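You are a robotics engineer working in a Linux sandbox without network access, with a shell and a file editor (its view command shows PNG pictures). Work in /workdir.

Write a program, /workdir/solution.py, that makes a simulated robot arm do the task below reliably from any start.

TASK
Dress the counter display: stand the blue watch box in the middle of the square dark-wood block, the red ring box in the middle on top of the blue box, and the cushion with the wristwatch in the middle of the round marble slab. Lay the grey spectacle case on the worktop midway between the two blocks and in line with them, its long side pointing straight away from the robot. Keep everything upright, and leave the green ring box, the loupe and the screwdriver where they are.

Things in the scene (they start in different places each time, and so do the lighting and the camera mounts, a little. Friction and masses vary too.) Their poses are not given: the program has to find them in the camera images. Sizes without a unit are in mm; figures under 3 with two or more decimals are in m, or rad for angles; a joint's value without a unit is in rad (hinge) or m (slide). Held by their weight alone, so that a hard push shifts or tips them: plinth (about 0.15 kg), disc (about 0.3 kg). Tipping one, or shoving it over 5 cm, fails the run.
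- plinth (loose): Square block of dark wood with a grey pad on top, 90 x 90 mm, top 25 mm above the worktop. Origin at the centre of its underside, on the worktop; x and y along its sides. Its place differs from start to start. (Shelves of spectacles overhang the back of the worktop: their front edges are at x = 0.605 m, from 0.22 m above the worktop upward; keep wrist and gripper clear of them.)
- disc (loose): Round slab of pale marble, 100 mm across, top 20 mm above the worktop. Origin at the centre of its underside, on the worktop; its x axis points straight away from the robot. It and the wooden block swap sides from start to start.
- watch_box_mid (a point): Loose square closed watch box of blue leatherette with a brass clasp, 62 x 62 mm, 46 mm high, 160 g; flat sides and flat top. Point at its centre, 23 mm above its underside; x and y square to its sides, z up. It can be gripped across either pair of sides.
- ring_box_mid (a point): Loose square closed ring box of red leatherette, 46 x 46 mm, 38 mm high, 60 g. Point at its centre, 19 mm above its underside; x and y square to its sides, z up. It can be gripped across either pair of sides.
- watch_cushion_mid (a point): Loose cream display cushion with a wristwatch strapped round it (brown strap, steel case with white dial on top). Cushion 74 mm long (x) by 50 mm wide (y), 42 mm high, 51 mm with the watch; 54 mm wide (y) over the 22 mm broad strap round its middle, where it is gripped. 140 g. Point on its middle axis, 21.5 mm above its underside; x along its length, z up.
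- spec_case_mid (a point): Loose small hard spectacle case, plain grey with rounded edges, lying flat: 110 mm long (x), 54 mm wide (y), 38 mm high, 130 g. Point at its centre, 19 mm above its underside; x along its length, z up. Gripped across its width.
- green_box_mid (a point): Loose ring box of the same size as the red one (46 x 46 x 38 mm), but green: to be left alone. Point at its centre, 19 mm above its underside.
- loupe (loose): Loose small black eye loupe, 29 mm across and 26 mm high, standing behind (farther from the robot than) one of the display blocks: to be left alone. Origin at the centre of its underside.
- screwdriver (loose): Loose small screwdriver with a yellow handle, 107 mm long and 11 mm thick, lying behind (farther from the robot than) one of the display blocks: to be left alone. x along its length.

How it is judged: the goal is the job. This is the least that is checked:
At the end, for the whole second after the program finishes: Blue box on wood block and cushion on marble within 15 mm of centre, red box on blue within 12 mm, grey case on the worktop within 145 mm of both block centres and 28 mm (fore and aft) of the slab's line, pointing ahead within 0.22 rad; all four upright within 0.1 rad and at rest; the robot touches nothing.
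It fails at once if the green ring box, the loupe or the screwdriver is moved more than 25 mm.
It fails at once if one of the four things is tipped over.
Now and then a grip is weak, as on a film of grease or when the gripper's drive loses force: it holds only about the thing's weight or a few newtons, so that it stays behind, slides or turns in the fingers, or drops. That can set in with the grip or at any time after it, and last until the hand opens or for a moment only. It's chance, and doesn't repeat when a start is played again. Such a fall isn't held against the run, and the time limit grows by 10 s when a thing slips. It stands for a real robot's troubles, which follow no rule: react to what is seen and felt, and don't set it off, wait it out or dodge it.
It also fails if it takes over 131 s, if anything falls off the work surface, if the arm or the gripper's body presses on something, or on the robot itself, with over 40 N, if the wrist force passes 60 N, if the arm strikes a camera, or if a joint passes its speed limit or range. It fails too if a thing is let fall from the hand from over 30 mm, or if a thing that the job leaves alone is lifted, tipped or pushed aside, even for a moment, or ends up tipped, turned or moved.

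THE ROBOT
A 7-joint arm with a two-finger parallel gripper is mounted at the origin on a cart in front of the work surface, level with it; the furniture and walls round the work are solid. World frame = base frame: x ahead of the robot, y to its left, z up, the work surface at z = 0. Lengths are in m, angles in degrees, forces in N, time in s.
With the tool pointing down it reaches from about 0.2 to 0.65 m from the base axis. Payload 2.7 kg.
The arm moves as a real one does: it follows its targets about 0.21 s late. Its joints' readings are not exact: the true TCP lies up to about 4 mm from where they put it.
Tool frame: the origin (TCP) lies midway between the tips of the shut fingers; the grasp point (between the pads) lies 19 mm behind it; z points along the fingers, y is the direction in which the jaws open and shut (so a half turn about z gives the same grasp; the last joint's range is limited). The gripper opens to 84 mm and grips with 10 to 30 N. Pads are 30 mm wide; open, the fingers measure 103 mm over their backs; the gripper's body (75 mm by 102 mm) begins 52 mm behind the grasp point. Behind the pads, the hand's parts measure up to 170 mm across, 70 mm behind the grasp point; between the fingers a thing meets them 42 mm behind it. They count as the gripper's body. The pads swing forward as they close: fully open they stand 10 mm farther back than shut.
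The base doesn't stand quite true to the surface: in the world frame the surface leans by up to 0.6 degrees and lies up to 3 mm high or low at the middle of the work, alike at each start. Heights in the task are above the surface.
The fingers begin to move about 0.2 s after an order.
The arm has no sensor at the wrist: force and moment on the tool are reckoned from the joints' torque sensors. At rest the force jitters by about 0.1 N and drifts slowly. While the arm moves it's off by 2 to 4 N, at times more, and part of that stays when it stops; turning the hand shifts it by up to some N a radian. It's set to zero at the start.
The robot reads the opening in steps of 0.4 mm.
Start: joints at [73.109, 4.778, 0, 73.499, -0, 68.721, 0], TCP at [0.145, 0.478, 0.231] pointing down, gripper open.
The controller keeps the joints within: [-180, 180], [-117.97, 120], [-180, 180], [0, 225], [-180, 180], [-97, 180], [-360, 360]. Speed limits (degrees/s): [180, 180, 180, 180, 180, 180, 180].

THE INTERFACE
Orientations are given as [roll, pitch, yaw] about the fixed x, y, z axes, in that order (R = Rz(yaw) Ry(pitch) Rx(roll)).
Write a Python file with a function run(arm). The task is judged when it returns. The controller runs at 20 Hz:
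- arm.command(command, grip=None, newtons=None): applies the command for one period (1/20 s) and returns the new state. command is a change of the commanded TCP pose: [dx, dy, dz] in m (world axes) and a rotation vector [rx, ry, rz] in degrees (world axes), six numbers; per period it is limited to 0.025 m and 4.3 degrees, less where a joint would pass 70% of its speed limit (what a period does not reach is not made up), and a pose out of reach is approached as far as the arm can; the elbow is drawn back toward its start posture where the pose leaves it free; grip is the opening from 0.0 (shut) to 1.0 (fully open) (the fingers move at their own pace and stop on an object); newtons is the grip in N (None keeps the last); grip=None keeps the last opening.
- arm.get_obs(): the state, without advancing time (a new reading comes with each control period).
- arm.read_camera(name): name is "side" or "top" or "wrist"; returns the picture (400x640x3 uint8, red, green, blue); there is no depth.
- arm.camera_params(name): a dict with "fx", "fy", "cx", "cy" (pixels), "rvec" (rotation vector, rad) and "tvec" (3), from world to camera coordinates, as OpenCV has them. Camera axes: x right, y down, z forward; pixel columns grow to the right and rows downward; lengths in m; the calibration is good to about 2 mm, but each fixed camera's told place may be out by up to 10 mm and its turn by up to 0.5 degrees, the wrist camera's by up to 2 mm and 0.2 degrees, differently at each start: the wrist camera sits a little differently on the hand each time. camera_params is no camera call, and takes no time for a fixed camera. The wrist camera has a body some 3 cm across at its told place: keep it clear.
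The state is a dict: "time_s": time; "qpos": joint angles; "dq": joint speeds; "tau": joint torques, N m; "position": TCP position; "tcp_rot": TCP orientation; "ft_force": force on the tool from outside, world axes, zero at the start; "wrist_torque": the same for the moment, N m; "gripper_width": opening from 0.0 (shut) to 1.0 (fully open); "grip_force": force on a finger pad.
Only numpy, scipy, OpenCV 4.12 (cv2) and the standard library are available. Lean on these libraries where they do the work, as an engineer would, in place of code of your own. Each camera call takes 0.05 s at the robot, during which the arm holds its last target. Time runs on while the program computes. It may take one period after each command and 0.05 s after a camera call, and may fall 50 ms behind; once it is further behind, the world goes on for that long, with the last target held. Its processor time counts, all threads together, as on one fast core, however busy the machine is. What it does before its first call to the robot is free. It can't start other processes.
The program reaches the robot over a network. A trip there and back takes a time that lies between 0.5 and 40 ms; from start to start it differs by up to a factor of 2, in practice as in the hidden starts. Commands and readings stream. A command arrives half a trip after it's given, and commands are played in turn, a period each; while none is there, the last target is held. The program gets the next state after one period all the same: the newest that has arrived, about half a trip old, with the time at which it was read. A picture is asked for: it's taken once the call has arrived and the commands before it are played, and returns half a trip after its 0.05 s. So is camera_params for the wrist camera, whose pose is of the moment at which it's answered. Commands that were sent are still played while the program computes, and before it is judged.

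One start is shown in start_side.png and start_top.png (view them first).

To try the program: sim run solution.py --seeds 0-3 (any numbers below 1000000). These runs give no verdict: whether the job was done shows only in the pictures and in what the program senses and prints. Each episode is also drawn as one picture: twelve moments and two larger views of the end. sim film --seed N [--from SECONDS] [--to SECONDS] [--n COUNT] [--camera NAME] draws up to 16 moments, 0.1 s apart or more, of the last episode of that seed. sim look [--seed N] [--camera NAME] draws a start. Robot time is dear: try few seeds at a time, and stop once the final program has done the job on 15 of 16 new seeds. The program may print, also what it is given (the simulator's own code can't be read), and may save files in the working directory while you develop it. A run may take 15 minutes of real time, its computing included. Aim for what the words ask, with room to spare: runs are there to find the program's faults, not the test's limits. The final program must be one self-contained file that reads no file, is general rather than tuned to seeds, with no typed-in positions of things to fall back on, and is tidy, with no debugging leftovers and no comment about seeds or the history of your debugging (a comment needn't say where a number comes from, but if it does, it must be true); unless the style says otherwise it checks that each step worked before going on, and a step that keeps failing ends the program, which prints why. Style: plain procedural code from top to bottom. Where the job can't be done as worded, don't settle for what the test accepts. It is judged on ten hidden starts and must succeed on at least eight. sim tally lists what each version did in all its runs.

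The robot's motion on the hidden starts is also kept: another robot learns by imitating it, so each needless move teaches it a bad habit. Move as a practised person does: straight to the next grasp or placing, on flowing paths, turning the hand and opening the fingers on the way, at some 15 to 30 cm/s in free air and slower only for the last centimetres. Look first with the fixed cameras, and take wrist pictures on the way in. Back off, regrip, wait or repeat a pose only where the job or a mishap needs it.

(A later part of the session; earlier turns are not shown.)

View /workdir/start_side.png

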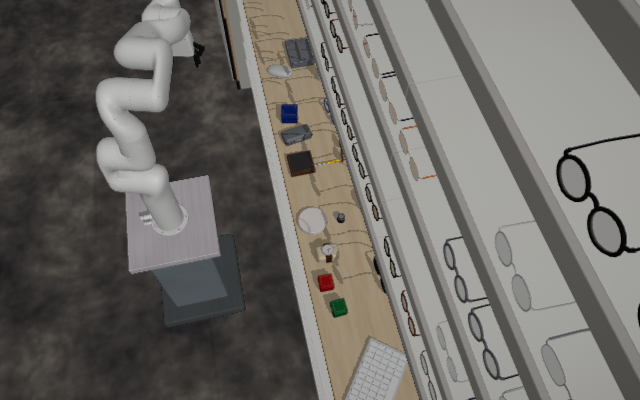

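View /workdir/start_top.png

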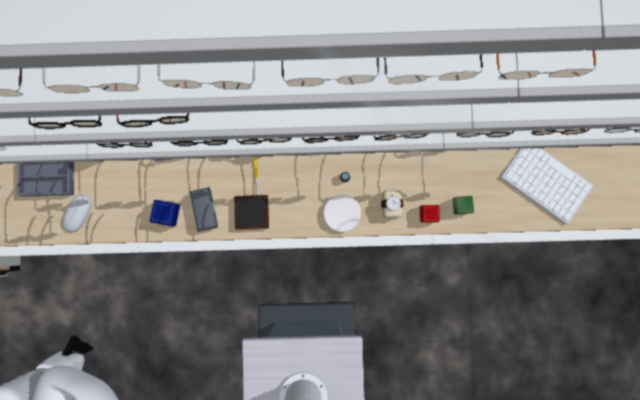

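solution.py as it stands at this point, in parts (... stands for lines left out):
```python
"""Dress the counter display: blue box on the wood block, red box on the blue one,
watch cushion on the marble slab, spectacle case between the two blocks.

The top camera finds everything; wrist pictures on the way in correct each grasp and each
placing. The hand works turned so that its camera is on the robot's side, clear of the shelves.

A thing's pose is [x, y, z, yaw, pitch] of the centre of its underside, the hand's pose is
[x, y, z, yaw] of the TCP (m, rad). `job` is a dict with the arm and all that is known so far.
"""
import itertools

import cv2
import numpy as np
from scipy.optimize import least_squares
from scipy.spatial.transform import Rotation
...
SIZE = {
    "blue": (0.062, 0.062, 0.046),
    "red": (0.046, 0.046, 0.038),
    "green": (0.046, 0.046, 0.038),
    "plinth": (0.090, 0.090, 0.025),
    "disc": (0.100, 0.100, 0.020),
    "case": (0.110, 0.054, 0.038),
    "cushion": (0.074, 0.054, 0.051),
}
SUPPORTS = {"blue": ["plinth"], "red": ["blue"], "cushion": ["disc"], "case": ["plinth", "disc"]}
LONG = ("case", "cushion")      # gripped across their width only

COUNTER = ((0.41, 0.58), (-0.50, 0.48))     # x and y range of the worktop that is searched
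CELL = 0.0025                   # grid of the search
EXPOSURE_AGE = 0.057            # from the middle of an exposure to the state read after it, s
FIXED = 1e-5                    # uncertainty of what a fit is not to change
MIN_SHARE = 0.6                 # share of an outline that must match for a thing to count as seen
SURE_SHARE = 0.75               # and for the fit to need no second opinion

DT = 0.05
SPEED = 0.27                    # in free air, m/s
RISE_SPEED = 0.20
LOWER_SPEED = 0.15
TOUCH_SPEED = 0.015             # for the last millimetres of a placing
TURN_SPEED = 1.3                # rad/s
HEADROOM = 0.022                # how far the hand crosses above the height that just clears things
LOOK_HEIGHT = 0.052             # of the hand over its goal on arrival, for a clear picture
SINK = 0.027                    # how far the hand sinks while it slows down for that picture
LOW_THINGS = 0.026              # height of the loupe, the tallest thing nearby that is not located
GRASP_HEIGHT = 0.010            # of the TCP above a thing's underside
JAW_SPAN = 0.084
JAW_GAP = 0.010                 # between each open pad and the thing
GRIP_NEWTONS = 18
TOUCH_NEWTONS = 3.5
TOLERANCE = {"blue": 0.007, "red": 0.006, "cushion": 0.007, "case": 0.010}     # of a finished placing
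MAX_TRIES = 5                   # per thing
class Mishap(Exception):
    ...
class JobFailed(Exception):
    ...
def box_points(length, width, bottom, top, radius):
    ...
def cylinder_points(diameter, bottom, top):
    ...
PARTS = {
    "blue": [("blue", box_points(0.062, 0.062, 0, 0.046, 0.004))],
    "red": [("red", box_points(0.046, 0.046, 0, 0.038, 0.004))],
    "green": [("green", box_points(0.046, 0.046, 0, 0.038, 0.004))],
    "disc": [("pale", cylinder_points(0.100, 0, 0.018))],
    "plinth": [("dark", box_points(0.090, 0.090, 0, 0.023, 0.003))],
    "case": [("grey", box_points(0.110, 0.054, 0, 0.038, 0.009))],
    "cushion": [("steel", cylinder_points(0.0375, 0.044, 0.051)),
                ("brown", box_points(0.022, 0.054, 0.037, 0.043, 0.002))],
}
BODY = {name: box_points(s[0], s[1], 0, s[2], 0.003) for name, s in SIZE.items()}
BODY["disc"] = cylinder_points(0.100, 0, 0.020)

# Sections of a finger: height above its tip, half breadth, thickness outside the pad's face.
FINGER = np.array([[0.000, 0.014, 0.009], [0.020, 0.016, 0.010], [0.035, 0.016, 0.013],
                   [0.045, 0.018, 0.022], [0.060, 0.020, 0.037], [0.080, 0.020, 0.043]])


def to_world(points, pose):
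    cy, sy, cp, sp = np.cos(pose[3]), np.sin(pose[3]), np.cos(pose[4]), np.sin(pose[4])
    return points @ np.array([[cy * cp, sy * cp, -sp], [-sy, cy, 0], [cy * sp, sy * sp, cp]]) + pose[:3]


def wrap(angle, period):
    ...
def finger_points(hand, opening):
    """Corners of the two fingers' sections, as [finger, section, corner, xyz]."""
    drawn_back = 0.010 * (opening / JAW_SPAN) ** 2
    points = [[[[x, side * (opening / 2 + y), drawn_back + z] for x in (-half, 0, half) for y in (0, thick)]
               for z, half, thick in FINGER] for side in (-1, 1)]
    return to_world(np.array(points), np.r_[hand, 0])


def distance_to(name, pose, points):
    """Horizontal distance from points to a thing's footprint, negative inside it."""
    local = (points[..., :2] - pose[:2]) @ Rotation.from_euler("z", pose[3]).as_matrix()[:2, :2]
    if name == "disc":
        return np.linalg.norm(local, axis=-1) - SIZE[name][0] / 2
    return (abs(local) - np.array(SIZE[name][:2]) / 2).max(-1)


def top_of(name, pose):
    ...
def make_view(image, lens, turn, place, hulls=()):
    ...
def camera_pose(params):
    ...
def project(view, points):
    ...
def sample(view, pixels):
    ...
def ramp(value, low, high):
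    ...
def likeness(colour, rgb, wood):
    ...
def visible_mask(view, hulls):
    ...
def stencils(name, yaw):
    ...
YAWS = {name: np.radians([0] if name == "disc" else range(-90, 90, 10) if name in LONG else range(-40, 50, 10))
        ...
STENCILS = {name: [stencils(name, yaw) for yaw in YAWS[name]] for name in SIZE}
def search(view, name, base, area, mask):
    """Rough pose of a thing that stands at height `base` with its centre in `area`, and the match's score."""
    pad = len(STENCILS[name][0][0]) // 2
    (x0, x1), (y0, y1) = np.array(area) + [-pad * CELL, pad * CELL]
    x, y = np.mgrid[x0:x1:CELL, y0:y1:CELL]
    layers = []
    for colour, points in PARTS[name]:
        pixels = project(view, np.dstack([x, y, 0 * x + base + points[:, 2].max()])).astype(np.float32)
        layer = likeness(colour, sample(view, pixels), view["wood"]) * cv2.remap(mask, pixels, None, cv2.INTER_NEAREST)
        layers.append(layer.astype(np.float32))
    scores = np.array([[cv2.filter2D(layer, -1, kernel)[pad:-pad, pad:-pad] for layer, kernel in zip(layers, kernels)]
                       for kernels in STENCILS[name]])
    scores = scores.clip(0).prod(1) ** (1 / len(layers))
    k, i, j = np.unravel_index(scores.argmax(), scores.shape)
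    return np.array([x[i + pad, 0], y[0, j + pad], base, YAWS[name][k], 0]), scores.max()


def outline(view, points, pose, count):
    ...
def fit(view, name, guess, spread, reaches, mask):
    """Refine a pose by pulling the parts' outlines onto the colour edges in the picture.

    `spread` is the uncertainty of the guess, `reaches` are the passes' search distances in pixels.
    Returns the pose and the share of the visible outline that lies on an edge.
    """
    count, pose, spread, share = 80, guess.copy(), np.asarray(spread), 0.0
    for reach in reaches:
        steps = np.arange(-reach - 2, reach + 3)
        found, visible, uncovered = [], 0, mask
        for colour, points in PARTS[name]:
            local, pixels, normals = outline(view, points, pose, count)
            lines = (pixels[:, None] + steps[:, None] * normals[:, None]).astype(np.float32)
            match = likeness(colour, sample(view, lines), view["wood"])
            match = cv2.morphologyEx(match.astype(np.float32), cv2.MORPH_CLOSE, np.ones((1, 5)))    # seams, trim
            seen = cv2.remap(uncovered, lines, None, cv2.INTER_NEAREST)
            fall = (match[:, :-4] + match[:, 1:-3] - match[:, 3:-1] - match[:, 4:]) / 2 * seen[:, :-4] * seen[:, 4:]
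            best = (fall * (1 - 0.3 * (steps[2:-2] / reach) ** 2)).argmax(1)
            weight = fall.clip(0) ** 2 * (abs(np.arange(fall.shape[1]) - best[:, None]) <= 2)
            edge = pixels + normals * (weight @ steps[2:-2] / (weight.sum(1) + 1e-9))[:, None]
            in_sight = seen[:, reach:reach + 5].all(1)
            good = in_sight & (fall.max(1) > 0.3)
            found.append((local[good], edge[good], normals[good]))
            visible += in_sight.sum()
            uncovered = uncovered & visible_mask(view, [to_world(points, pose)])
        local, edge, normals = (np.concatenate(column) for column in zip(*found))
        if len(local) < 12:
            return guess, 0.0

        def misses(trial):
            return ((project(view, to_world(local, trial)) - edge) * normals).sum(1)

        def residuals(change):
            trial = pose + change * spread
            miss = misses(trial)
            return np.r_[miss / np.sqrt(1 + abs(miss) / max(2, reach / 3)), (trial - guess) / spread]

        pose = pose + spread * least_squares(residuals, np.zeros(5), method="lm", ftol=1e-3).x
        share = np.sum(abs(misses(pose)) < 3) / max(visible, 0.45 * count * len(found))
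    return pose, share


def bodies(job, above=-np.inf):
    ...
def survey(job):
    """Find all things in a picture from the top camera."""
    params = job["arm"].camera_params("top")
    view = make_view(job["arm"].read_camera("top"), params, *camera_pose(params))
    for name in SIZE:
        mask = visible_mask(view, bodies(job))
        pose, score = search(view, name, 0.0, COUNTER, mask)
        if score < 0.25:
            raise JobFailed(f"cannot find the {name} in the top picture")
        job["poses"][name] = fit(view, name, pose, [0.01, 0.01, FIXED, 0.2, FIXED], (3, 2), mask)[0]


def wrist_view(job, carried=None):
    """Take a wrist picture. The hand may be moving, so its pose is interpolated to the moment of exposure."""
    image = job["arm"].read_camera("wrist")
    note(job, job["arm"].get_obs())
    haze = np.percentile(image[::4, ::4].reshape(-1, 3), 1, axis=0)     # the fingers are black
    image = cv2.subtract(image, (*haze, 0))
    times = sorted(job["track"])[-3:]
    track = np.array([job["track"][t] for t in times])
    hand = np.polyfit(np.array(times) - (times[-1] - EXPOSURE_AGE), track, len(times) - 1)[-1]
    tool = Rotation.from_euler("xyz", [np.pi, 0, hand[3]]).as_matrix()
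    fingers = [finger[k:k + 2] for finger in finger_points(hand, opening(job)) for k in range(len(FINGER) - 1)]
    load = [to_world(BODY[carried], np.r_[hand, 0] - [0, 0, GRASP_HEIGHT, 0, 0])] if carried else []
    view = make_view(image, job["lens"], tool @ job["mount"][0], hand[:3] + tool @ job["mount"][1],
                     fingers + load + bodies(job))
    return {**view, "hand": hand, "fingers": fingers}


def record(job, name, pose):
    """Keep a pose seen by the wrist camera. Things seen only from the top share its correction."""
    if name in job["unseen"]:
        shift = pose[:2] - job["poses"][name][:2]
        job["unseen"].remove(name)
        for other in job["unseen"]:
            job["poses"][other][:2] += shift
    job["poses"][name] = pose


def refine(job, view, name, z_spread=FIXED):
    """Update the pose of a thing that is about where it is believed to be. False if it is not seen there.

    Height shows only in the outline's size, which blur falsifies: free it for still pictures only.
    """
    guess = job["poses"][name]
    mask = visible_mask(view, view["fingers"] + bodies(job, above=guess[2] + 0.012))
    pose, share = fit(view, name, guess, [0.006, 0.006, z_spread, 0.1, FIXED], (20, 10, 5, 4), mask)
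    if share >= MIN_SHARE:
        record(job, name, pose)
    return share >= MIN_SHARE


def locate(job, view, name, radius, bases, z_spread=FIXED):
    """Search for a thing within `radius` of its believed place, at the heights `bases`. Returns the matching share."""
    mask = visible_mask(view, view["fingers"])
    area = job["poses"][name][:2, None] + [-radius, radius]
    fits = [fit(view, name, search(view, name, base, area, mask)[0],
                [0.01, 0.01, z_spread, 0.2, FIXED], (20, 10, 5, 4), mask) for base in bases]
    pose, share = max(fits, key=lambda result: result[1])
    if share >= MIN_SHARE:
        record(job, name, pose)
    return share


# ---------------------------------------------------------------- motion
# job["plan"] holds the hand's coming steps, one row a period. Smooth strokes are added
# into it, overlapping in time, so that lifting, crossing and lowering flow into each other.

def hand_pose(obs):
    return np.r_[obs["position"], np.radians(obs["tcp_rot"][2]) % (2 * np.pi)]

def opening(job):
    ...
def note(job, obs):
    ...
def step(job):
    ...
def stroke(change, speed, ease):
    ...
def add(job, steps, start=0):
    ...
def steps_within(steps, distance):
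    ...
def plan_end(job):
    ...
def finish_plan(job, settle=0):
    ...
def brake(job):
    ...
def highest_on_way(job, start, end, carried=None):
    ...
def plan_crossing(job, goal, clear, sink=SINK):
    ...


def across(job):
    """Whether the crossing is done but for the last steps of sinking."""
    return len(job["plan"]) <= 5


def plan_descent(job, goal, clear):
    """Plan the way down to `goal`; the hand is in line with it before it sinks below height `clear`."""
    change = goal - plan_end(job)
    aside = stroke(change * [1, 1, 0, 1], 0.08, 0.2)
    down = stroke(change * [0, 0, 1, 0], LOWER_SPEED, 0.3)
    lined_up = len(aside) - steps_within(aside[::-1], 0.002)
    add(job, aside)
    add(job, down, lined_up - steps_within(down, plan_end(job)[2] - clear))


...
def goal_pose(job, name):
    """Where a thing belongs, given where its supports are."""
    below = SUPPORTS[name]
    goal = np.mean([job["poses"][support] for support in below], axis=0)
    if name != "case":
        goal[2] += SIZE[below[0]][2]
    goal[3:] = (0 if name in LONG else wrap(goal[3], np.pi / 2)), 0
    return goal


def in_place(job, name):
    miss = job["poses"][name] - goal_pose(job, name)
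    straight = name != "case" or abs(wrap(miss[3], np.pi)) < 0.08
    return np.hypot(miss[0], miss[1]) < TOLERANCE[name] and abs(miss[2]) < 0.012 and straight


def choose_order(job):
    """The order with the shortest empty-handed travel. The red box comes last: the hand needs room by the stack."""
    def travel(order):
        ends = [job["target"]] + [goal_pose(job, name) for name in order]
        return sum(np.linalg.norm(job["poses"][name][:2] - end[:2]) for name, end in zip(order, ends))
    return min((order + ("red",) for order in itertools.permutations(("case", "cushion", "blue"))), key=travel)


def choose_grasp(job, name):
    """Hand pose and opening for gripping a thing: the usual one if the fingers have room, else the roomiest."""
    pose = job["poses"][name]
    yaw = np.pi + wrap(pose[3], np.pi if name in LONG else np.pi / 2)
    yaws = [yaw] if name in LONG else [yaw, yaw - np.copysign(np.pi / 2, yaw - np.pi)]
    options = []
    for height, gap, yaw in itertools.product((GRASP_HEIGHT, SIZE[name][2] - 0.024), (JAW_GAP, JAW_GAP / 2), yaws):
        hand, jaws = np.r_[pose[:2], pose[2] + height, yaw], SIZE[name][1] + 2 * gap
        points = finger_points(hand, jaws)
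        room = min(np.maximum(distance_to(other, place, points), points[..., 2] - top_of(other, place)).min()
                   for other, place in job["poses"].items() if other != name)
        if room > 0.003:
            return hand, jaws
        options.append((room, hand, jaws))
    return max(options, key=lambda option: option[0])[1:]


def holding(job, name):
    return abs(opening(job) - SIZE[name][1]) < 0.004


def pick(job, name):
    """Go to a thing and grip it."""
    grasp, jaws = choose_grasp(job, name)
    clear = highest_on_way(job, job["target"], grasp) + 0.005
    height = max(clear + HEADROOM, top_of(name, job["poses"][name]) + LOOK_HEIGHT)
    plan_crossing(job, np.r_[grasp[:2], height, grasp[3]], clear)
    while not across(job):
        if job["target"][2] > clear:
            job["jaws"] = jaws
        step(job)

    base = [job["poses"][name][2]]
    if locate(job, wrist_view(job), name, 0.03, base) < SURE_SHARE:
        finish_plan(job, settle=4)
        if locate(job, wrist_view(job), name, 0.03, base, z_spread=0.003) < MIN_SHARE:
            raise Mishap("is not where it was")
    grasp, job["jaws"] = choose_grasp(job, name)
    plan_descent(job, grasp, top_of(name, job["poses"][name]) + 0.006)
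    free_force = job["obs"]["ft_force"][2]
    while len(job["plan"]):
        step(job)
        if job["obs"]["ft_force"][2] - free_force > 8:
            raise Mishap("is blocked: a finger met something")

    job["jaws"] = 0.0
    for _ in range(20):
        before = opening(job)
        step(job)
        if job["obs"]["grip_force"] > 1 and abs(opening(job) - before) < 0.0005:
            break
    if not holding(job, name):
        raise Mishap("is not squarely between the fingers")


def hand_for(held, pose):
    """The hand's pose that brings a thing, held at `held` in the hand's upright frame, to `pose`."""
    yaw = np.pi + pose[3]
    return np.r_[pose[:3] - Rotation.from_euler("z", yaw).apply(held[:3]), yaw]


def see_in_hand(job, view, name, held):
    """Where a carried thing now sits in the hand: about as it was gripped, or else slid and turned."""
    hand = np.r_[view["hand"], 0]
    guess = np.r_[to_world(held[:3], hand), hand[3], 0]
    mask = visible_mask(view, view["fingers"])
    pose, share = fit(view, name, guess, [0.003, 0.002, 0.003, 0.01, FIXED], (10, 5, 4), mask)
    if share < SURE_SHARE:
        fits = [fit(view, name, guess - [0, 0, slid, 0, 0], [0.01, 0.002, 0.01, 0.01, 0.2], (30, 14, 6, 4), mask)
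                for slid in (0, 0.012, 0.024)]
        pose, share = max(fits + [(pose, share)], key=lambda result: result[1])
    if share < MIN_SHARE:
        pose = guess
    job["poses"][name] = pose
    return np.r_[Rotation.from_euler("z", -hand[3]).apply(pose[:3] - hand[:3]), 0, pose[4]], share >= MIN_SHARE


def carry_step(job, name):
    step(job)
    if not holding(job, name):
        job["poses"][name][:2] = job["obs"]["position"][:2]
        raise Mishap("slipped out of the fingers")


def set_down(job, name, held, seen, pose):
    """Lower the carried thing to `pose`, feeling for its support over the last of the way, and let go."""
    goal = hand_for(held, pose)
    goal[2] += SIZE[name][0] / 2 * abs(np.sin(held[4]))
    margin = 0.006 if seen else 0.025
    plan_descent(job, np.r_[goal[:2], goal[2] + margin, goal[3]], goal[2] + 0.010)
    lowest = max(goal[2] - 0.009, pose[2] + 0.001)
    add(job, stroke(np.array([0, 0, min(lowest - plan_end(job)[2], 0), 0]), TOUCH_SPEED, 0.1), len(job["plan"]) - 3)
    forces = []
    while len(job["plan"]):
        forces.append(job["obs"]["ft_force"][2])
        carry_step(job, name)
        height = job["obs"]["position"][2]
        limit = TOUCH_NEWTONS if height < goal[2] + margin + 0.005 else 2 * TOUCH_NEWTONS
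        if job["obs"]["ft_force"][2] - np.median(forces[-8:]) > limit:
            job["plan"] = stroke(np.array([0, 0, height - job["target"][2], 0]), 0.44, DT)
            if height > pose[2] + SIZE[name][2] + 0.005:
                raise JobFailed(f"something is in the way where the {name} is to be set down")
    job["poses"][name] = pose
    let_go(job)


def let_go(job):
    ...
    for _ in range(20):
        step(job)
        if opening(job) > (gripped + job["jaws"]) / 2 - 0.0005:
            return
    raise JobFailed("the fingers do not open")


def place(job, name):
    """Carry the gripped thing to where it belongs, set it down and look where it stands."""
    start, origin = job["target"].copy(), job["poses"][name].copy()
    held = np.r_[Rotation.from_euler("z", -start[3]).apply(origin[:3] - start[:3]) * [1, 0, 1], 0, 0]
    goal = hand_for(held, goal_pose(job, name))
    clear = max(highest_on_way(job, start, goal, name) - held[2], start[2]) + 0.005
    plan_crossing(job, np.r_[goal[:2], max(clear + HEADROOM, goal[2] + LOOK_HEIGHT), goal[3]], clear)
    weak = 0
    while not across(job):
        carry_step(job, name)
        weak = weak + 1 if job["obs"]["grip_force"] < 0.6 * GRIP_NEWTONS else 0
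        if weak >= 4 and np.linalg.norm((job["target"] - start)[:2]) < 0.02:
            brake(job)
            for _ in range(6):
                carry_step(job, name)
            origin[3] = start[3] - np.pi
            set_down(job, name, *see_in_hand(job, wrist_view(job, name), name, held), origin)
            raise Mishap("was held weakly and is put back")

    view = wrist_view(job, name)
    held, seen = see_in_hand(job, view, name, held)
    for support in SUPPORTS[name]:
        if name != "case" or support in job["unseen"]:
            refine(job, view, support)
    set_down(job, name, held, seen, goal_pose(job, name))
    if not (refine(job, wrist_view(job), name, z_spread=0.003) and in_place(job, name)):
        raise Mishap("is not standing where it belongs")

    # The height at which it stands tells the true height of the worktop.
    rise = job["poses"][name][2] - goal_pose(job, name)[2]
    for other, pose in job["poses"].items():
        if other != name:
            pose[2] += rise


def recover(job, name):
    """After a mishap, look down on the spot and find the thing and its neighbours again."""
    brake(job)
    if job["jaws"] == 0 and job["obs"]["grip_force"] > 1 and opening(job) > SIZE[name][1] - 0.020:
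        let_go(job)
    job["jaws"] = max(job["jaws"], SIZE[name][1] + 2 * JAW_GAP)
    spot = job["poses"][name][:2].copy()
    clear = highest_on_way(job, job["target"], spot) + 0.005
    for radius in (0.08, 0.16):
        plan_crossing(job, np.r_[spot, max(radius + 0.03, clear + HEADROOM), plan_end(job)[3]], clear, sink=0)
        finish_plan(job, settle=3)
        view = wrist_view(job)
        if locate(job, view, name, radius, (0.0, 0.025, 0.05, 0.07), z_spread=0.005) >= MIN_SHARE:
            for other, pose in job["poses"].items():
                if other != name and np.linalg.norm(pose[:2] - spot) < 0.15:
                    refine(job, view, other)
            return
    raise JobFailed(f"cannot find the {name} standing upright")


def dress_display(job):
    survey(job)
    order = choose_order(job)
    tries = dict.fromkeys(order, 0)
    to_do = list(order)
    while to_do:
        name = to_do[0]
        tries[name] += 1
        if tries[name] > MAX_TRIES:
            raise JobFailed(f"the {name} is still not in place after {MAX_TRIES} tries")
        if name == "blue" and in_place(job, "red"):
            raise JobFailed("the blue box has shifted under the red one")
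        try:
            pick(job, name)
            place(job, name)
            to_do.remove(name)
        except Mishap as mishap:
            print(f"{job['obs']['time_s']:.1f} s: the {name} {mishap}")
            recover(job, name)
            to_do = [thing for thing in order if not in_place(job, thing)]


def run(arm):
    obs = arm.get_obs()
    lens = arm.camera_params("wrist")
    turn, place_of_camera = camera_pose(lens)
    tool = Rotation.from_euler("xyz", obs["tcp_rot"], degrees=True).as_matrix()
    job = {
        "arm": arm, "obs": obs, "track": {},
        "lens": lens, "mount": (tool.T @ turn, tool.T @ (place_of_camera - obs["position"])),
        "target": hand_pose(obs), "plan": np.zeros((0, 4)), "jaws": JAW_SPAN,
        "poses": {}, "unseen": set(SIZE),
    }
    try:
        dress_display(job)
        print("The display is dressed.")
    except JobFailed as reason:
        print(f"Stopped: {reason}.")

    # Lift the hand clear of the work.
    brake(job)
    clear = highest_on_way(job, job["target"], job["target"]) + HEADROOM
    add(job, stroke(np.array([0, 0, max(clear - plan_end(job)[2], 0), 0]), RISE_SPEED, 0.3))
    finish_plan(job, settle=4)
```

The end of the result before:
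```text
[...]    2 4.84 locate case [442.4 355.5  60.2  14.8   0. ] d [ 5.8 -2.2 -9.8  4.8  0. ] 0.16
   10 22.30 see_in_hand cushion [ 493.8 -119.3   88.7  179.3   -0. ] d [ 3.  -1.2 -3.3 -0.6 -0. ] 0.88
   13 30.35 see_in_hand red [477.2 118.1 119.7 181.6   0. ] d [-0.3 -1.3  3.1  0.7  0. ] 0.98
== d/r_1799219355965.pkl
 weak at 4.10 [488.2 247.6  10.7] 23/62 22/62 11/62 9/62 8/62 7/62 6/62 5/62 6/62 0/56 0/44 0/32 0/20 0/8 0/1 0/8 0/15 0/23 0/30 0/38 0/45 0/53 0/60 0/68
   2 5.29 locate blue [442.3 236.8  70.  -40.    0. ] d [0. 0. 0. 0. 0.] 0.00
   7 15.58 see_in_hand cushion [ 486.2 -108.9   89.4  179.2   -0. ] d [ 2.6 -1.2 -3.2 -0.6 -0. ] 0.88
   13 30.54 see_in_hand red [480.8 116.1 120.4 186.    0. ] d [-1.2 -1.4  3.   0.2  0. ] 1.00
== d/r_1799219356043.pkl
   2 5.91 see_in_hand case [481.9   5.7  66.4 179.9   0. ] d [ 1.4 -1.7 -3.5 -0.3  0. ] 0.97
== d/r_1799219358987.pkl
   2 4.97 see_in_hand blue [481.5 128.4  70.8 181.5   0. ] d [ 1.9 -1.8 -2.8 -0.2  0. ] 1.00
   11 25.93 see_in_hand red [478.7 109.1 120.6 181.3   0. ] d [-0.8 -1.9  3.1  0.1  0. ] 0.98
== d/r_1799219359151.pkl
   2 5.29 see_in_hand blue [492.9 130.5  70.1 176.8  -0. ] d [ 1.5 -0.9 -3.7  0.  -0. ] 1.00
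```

```bash
cd /workdir; cp solution.py prev.py; python3 - <<'E'
s=open('solution.py').read()
def rep(a,b,n=1):
    global s
    assert s.count(a)==n,(a,s.count(a))
    s=s.replace(a,b)
def between(a,b,new):
    global s
    i=s.index(a);j=s.index(b,i);s=s[:i]+new+s[j:]
rep('[x, y, z, yaw, pitch] of the centre of its underside, the hand\'s pose is\n[x, y, z, yaw] of the TCP (m, rad). `job` is a dict with the arm and all that is known so far.',
    '[x, y, z, yaw, roll, pitch] of the centre of its underside, the hand\'s pose is\n[x, y, z, yaw] of the TCP (m, rad). `job` is a dict with the arm and all that is known so far.')
between('def to_world','def wrap','''def axes_of(pose):
    """The axes of a thing, or the upright axes of the hand."""
    turn = cv2.Rodrigues(np.array([0.0, 0.0, pose[3]]))[0]
    return turn @ cv2.Rodrigues(np.array([pose[4], pose[5], 0.0]))[0] if len(pose) > 4 else turn


def to_world(points, pose):
    return points @ axes_of(pose).T + pose[:3]


def middle_of(name, pose):
    return to_world(np.array([0, 0, SIZE[name][2] / 2]), pose)


def leaning(pose):
    return np.hypot(pose[4], pose[5]) > 0.1


''')
rep('to_world(np.array(points), np.r_[hand, 0])','to_world(np.array(points), hand)')
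rep('''    local = (points[..., :2] - pose[:2]) @ Rotation.from_euler("z", pose[3]).as_matrix()[:2, :2]''','''    local = (points[..., :2] - pose[:2]) @ axes_of(pose[:4])[:2, :2]''')
rep('YAWS[name][k], 0])','YAWS[name][k], 0, 0])')
rep('np.zeros(5)','np.zeros(6)')
rep('[0.01, 0.01, FIXED, 0.2, FIXED]','[0.01, 0.01, FIXED, 0.2, FIXED, FIXED]')
rep('np.r_[hand, 0] - [0, 0, GRASP_HEIGHT, 0, 0]','hand - [0, 0, GRASP_HEIGHT, 0]')
rep('[0.006, 0.006, z_spread, 0.1, FIXED], (20, 10, 5, 4)','[0.006, 0.006, z_spread, 0.1, FIXED, FIXED], PASSES')
rep('FIXED = 1e-5 ','PASSES = (20, 10, 5, 4)         # search distances of a fit in a wrist picture, pixels\nFIXED = 1e-5 ')
between('def locate','# ---------------------------------------------------------------- motion','''def best_of(fits):
    return max(fits, key=lambda result: result[1])


def locate(job, view, name, radius, bases, z_spread=FIXED, may_lean=False):
    """Search for a thing within `radius` of its believed place, at the heights `bases`. Returns the matching share."""
    mask = visible_mask(view, view["fingers"])
    area = job["poses"][name][:2, None] + [-radius, radius]
    pose, share = best_of(fit(view, name, search(view, name, base, area, mask)[0],
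                              [0.01, 0.01, z_spread, 0.2, FIXED, FIXED], PASSES, mask) for base in bases)
    if may_lean and share < 0.9:
        fits = [(pose, share + 0.05)]
        for lean in ((0, 0), (0.35, 0), (-0.35, 0), (0, 0.35), (0, -0.35)):
            guess = np.r_[pose[:4], lean]
            guess[:3] += middle_of(name, pose) - middle_of(name, guess)
            fits.append(fit(view, name, guess, [0.01, 0.01, 0.005, 0.2, 0.1, 0.1], PASSES, mask))
        pose, share = best_of(fits)
    if share >= MIN_SHARE:
        record(job, name, pose)
    return share


''')
rep('goal[3:] = (0 if name in LONG else wrap(goal[3], np.pi / 2)), 0','goal[3:] = (0 if name in LONG else wrap(goal[3], np.pi / 2)), 0, 0')
rep('''    return np.hypot(miss[0], miss[1]) < TOLERANCE[name] and abs(miss[2]) < 0.012 and straight''','''    return np.hypot(miss[0], miss[1]) < TOLERANCE[name] and abs(miss[2]) < 0.012 and straight and not leaning(miss)''')
between('def choose_grasp','def carry_step','''def choose_grasp(job, name):
    """Hand pose and opening for gripping a thing: the usual one if the fingers have room, else the roomiest."""
    pose = job["poses"][name]
    middle, half = middle_of(name, pose), SIZE[name][2] / 2
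    yaw = np.pi + wrap(pose[3], np.pi if name in LONG else np.pi / 2)
    yaws = [yaw] if name in LONG else [yaw, yaw - np.copysign(np.pi / 2, yaw - np.pi)]
    if leaning(pose):
        yaws.sort(key=lambda yaw: abs(axes_of(pose)[:2, 2] @ [-np.sin(yaw), np.cos(yaw)]))    # upright sides first
    options = []
    for height, gap, yaw in itertools.product((GRASP_HEIGHT - half, 0.0), (JAW_GAP, JAW_GAP / 2), yaws):
        hand = np.r_[middle + [0, 0, height], yaw]
        breadth = np.ptp(to_world(BODY[name], pose) @ axes_of(hand)[:, 1])
        jaws = min(breadth + 2 * gap, JAW_SPAN)
        points = finger_points(hand, jaws)
        room = min(np.maximum(distance_to(other, place, points), points[..., 2] - top_of(other, place)).min()
                   for other, place in job["poses"].items() if other != name)
        if room > 0.003:
            return hand, jaws
        options.append((room, hand, jaws))
    return max(options, key=lambda option: option[0])[1:]


def holding(job, name):
    return abs(opening(job) - SIZE[name][1]) < 0.004


def approach(job, name):
    """Bring the hand over a thing, opening it on the way, and see exactly where the thing is."""
    grasp, jaws = choose_grasp(job, name)
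    if np.linalg.norm(grasp[:2] - job["target"][:2]) < 0.02 and abs(grasp[3] - job["target"][3]) < 0.3:
        return      # it was just looked at from here
    clear = highest_on_way(job, job["target"], grasp) + 0.005
    height = max(clear + HEADROOM, top_of(name, job["poses"][name]) + LOOK_HEIGHT)
    plan_crossing(job, np.r_[grasp[:2], height, grasp[3]], clear)
    while not across(job):
        if job["target"][2] > clear:
            job["jaws"] = jaws
        step(job)

    base = [job["poses"][name][2]]
    if leaning(job["poses"][name]) or locate(job, wrist_view(job), name, 0.03, base) < SURE_SHARE:
        finish_plan(job, settle=4)
        if locate(job, wrist_view(job), name, 0.03, base, z_spread=0.003, may_lean=True) < MIN_SHARE:
            raise Mishap("is not where it was")


def grip(job, name):
    """Lower the hand round a thing and close it. A leaning thing is known less well, so that goes slowly."""
    grasp, job["jaws"] = choose_grasp(job, name)
    pose = job["poses"][name]
    plan_descent(job, grasp, top_of(name, pose) + 0.006, 0.04 if leaning(pose) else LOWER_SPEED)
    free_force = job["obs"]["ft_force"][2]
    while len(job["plan"]):
        step(job)
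        if job["obs"]["ft_force"][2] - free_force > 8:
            raise Mishap("is blocked: a finger met something")

    job["jaws"] = 0.0
    for _ in range(20):
        before = opening(job)
        step(job)
        if job["obs"]["grip_force"] > 1 and abs(opening(job) - before) < 0.0005:
            break
    if not holding(job, name):
        raise Mishap("is not squarely between the fingers")


def hold_of(hand, pose):
    """How a thing sits in the hand: [x, y, z] of its underside along the hand's upright axes, and its pitch."""
    up = axes_of(pose)[:, 2] @ axes_of(hand)
    return np.r_[(pose[:3] - hand[:3]) @ axes_of(hand), np.arctan2(up[0], up[2])]


def hand_for(held, pose):
    """The hand's pose that brings a held thing to `pose`."""
    hand = np.r_[pose[:3], np.pi + pose[3]]
    hand[:3] -= axes_of(hand) @ held[:3]
    return hand


def see_in_hand(job, view, name, held):
    """How a carried thing now sits in the hand (about as it was gripped, or slid and turned), and if it was seen."""
    hand = view["hand"]
    guess = np.r_[to_world(held[:3], hand), hand[3], 0, held[3]]
    mask = visible_mask(view, view["fingers"])
    pose, share = fit(view, name, guess, [0.003, 0.002, 0.003, 0.01, FIXED, FIXED], PASSES[1:], mask)
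    if share < SURE_SHARE:
        pose, share = best_of([(pose, share + 0.05)] + [
            fit(view, name, guess - [0, 0, slid, 0, 0, 0], [0.01, 0.002, 0.01, 0.01, FIXED, 0.2], PASSES, mask)
            for slid in (0, 0.012, 0.024)])
    seen = share >= MIN_SHARE
    job["poses"][name] = pose if seen else guess
    return hold_of(hand, job["poses"][name]), seen


''')
rep('abs(np.sin(held[4]))','abs(np.sin(held[3]))')
rep('def plan_descent(job, goal, clear):','def plan_descent(job, goal, clear, speed=LOWER_SPEED):')
rep('change * [0, 0, 1, 0], LOWER_SPEED, 0.3)','change * [0, 0, 1, 0], speed, 0.3)')
rep('''    job["poses"][name] = pose
    let_go(job)
''','''    job["poses"][name] = pose
    let_go(job)
    if not refine(job, wrist_view(job), name, z_spread=0.003):
        raise Mishap("is not standing where it was set down")
''')
rep('feeling for its support over the last of the way, and let go."""','feeling for its support at the end; let go and see where it stands."""')
between('def place(','def recover','''def deliver(job, name):
    """Carry the gripped thing to where it belongs and set it down. If the grip fades on lifting, put it back."""
    start, origin = job["target"].copy(), job["poses"][name].copy()
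    held = hold_of(start, origin) * [1, 0, 1, 1]
    goal = hand_for(held, goal_pose(job, name))
    hang = start[2] - to_world(BODY[name], origin)[:, 2].min()
    clear = max(highest_on_way(job, start, goal, name) + hang, start[2]) + 0.005
    plan_crossing(job, np.r_[goal[:2], max(clear + HEADROOM, goal[2] + LOOK_HEIGHT), goal[3]], clear)
    weak = 0
    while not across(job):
        carry_step(job, name)
        weak = weak + 1 if job["obs"]["grip_force"] < 0.6 * GRIP_NEWTONS else 0
        if weak >= 4 and np.linalg.norm((job["target"] - start)[:2]) < 0.02 and not leaning(origin):
            brake(job)
            for _ in range(6):
                carry_step(job, name)
            report(job, f"the {name} is held weakly, putting it back")
            origin[3] = start[3] - np.pi
            set_down(job, name, *see_in_hand(job, wrist_view(job, name), name, held), origin)
            return

    view = wrist_view(job, name)
    held, seen = see_in_hand(job, view, name, held)
    for support in SUPPORTS[name]:
        if name != "case" or support in job["unseen"]:
            refine(job, view, support)
    set_down(job, name, held, seen, goal_pose(job, name))


def level_worktop(job, name):
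    """Correct all heights by that at which a well placed thing is seen to stand."""
    rise = job["poses"][name][2] - goal_pose(job, name)[2]
    for other, pose in job["poses"].items():
        if other != name:
            pose[2] += rise


def report(job, text):
    print(f"{job['obs']['time_s']:.1f} s: {text}")


''')
rep('z_spread=0.005) >=','z_spread=0.005, may_lean=True) >=')
rep('''            pick(job, name)
            place(job, name)
            to_do.remove(name)''','''            approach(job, name)
            grip(job, name)
            deliver(job, name)
            if in_place(job, name):
                level_worktop(job, name)
                to_do.remove(name)''')
rep('''print(f"{job['obs']['time_s']:.1f} s: the {name} {mishap}")''','''report(job, f"the {name} {mishap}")''')
rep('turn, place_of_camera = ','turn, place = ');rep('(place_of_camera - ','(place - ')
open('solution.py','w').write(s)
E
sed -i 's/57.3,57.3\]/57.3,57.3,57.3]/' an.py devtail.py
cat > stage.py <<'E'

# staged mishaps: the first delivery of a thing ends at a wrong spot, released a little above it
_deliver=deliver;_todo=dict(STAGE)
def deliver(job,name):
    if name not in _todo: return _deliver(job,name)
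    ref,dx,dy,z,yaw=_todo.pop(name)
    p=job['poses'][ref].copy();sg=-np.sign(p[1])
    tgt=np.r_[p[0]+dx,p[1]+sg*dy,z+GRASP_HEIGHT,np.pi+np.radians(yaw)]
    clear=highest_on_way(job,job['target'],tgt,name)+.015
    plan_crossing(job,np.r_[tgt[:2],clear+.02,tgt[3]],clear,sink=0);finish_plan(job)
    plan_descent(job,tgt,1,.08);finish_plan(job,5);let_go(job)
    job['jaws']=.084;add(job,stroke(np.array([0,0,.06,0]),.15,.3));finish_plan(job,5)
    job['poses'][name][:2]=tgt[:2]+[0,.02]
    raise Mishap('STAGED')
E
mk(){ (cat solution.py; echo "STAGE=$1"; cat stage.py devtail.py) > st.py; }
mk "{'case':('disc',0,.058,.026,0),'cushion':('plinth',0,0,.032,55),'blue':('plinth',0,-.055,.030,5),'red':('green',.03,-.075,.012,40)}"; sim run st.py --seeds 3 | grep -v drawn; python3 an.py -1 | grep -v survey | awk '$3!="fit"'
```

View /workdir/d/m.png

```text
seed 3: stopped at 36.12 s: the force at the wrist passed 60 N (36.12 s, 0.53 s of it while the program computed)
  peaks (forces smoothed over 0.04 s; joint_speed as a share of its limit): {'wrist_N': 60.55, 'joint_speed': 0.53}
  printed:
    8.3 s: the cushion STAGED
    21.4 s: the blue STAGED
    blue [-0.5  0.1  0. ] red [   5.3 -320.6  -71. ] cushion [-0.3  0.1  0. ] case [  16.7 -252.4   -0. ] d/r_1799219463824.pkl
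1 run
1 2.39 <genexpr> cushion [493.  358.6  -0.   -6.7  -0.    0. ] d [ 1.5 -0.2 -0.   3.3 -0.   0. ] 1.00 hand [485.3 352.  103.4 170.5]
2 9.13 <genexpr> cushion [ 477.4 -117.1   21.8   55.    -0.     0. ] d [-6.2 -5.1 21.8  5.  -0.   0. ] 0.90 hand [ 476.2 -101.4  109.3  235. ]
2 9.13 <genexpr> cushion [ 477.2 -117.2   22.3   55.1   -0.     0. ] d [ 1.2  2.3 -2.7  5.1 -0.   0. ] 0.90 hand [ 476.2 -101.4  109.3  235. ]
2 9.13 <genexpr> cushion [ 477.1 -117.4   22.7   55.2   -0.     0. ] d [  8.6   9.6 -27.3  -4.8  -0.    0. ] 0.90 hand [ 476.2 -101.4  109.3  235. ]
2 9.13 <genexpr> cushion [ 454.5 -132.3   67.    79.4   -0.     0. ] d [ 1.   2.2 -3.   9.4 -0.   0. ] 0.37 hand [ 476.2 -101.4  109.3  235. ]
2 9.13 refine plinth [ 478.3 -120.3    0.     1.5   -0.    -0. ] d [ 2.2 -0.8  0.  -0.3 -0.   0. ] 1.00 hand [ 476.2 -101.4  109.3  235. ]
2 9.13 refine case [ 494.3 -247.5   -0.   -11.9   -0.    -0. ] d [-1.2  0.2 -0.  -0.7 -0.   0. ] 0.92 hand [ 476.2 -101.4  109.3  235. ]
3 12.13 see_in_hand cushion [477.7 107.   69.  182.5  -0.   -0. ] d [ 0.9 -0.4  0.3 -0.2 -0.  -0. ] 0.87 hand [476.9 107.4  78.8 182.7]
3 12.13 refine disc [477.7 115.9  -0.    0.8  -0.    0. ] d [ 1.  -1.3 -0.   0.6 -0.   0. ] 1.00 hand [476.9 107.4  78.8 182.7]
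4 13.93 refine cushion [477.5 116.   17.1  -0.1  -0.    0. ] d [-0.3  0.1 -2.9 -0.1 -0.   0. ] 0.87 hand [476.9 116.4  26.3 180. ]
5 15.28 <genexpr> blue [487.2 250.1  -2.9  -2.6  -0.   -0. ] d [ 2.2  0.9 -0.  -2.6 -0.  -0. ] 1.00 hand [487.1 240.1  92.  177.1]
6 22.23 <genexpr> blue [ 482.5 -187.7    3.3  -21.     0.     0. ] d [-3.3 -2.4  3.3  9.   0.   0. ] 0.54 hand [ 478.4 -157.2  109.1  185. ]
6 22.23 <genexpr> blue [ 473.  -184.5   24.6   -2.4    0.    -0. ] d [ 9.7 -1.7 -0.4 -2.4  0.  -0. ] 0.68 hand [ 478.4 -157.2  109.1  185. ]
6 22.23 <genexpr> blue [ 473.9 -185.7   20.4   -7.6    0.    -0. ] d [ 23.1  -5.4 -29.6  12.4   0.   -0. ] 0.59 hand [ 478.4 -157.2  109.1  185. ]
6 22.23 <genexpr> blue [ 450.3 -181.3   47.6  -28.3   -0.     0. ] d [ 14.5  -3.5 -22.4  11.7  -0.    0. ] 0.25 hand [ 478.4 -157.2  109.1  185. ]
6 22.23 locate blue [ 475.4 -183.7   23.3   -3.3    1.3   -9.2] d [ 2.4  0.9 -1.3 -0.9  1.3 -9.2] 0.64 hand [ 478.4 -157.2  109.1  185. ]
6 22.23 locate blue [ 475.8 -176.    17.3    0.8   30.7   -1.9] d [ 2.5  0.6 -8.7  3.2 10.6 -1.9] 1.00 hand [ 478.4 -157.2  109.1  185. ]
6 22.23 locate blue [ 475.9 -200.8   20.6   -1.1  -33.2   -4.1] d [  3.3  -8.4  -5.4   1.3 -13.1  -4.1] 0.70 hand [ 478.4 -157.2  109.1  185. ]
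6 22.23 locate blue [ 463.5 -185.6   22.1   -9.5   -2.4   31.8] d [-1.5 -1.4 -3.9 -7.1 -2.4 11.7] 0.69 hand [ 478.4 -157.2  109.1  185. ]
6 22.23 locate blue [ 475.8 -176.1   17.3    0.7   30.6   -1.9] d [-5.1  8.8 -8.6  3.1 30.6 18.2] 1.00 hand [ 478.4 -157.2  109.1  185. ]
6 22.23 refine plinth [ 479.3 -119.7   -2.9    1.8   -0.    -0. ] d [ 1.   0.6  0.   0.3  0.  -0. ] 1.00 hand [ 478.4 -157.2  109.1  185. ]
6 22.23 refine case [ 495.2 -256.3   -2.9   -2.2   -0.    -0. ] d [ 0.9 -8.8  0.   9.7 -0.  -0. ] 0.98 hand [ 478.4 -157.2  109.1  185. ]
7 24.70 <genexpr> blue [ 475.7 -187.4    5.8    0.2   -0.    -0. ] d [ -0.1 -13.9 -11.5   0.2  -0.   -0. ] 0.81 hand [ 475.1 -187.7   98.7   90.9]
7 24.70 locate blue [ 475.4 -188.6   10.3    0.2  -10.3    0.6] d [ -0.3  -1.2   4.5  -0.  -10.3   0.6] 0.86 hand [ 475.1 -187.7   98.7   90.9]
7 24.70 locate blue [ 475.4 -175.9   16.5    0.3   30.3   -0.1] d [-0.3  3.7  9.3  0.1 10.2 -0.1] 1.00 hand [ 475.1 -187.7   98.7   90.9]
7 24.70 locate blue [ 476.7 -192.3   14.8    1.   -21.8   -1.8] d [ 1.   3.1  7.6  0.8 -1.7 -1.8] 0.82 hand [ 475.1 -187.7   98.7   90.9]
7 24.70 locate blue [ 467.9 -188.9    9.7   -2.7  -10.4   13.9] d [  0.1  -1.4   2.5  -2.9 -10.4  -6.1] 0.82 hand [ 475.1 -187.7   98.7   90.9]
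7 24.70 locate blue [ 482.4 -188.7   10.4    3.5  -11.3  -13.4] d [ -1.1  -1.3   3.2   3.3 -11.3   6.7] 0.84 hand [ 475.1 -187.7   98.7   90.9]
8 29.20 see_in_hand blue [ 479.6 -121.6   71.6  178.7    0.   -30.3] d [ 0.9 -0.5 -1.7 -0.1  0.  -0. ] 0.98 hand [ 490.3 -121.4   80.2  178.7]
8 29.20 refine plinth [ 478.3 -120.5   -2.9    1.3   -0.    -0. ] d [-1.  -0.7  0.  -0.5 -0.   0. ] 1.00 hand [ 490.3 -121.4   80.2  178.7]
9 30.55 refine blue [ 477.7 -120.4   24.9    1.    -0.    -0. ] d [-0.5  0.1  2.8 -0.3 -0.  -0. ] 1.00 hand [ 489.  -119.8   47.9  181.3]
10 31.80 <genexpr> case [ 494.7 -254.7   -0.1   -1.9    0.     0. ] d [ 4.5 -1.  -0.  -1.9  0.   0. ] 0.99 hand [ 495.1 -247.8   94.8  177.9]
```

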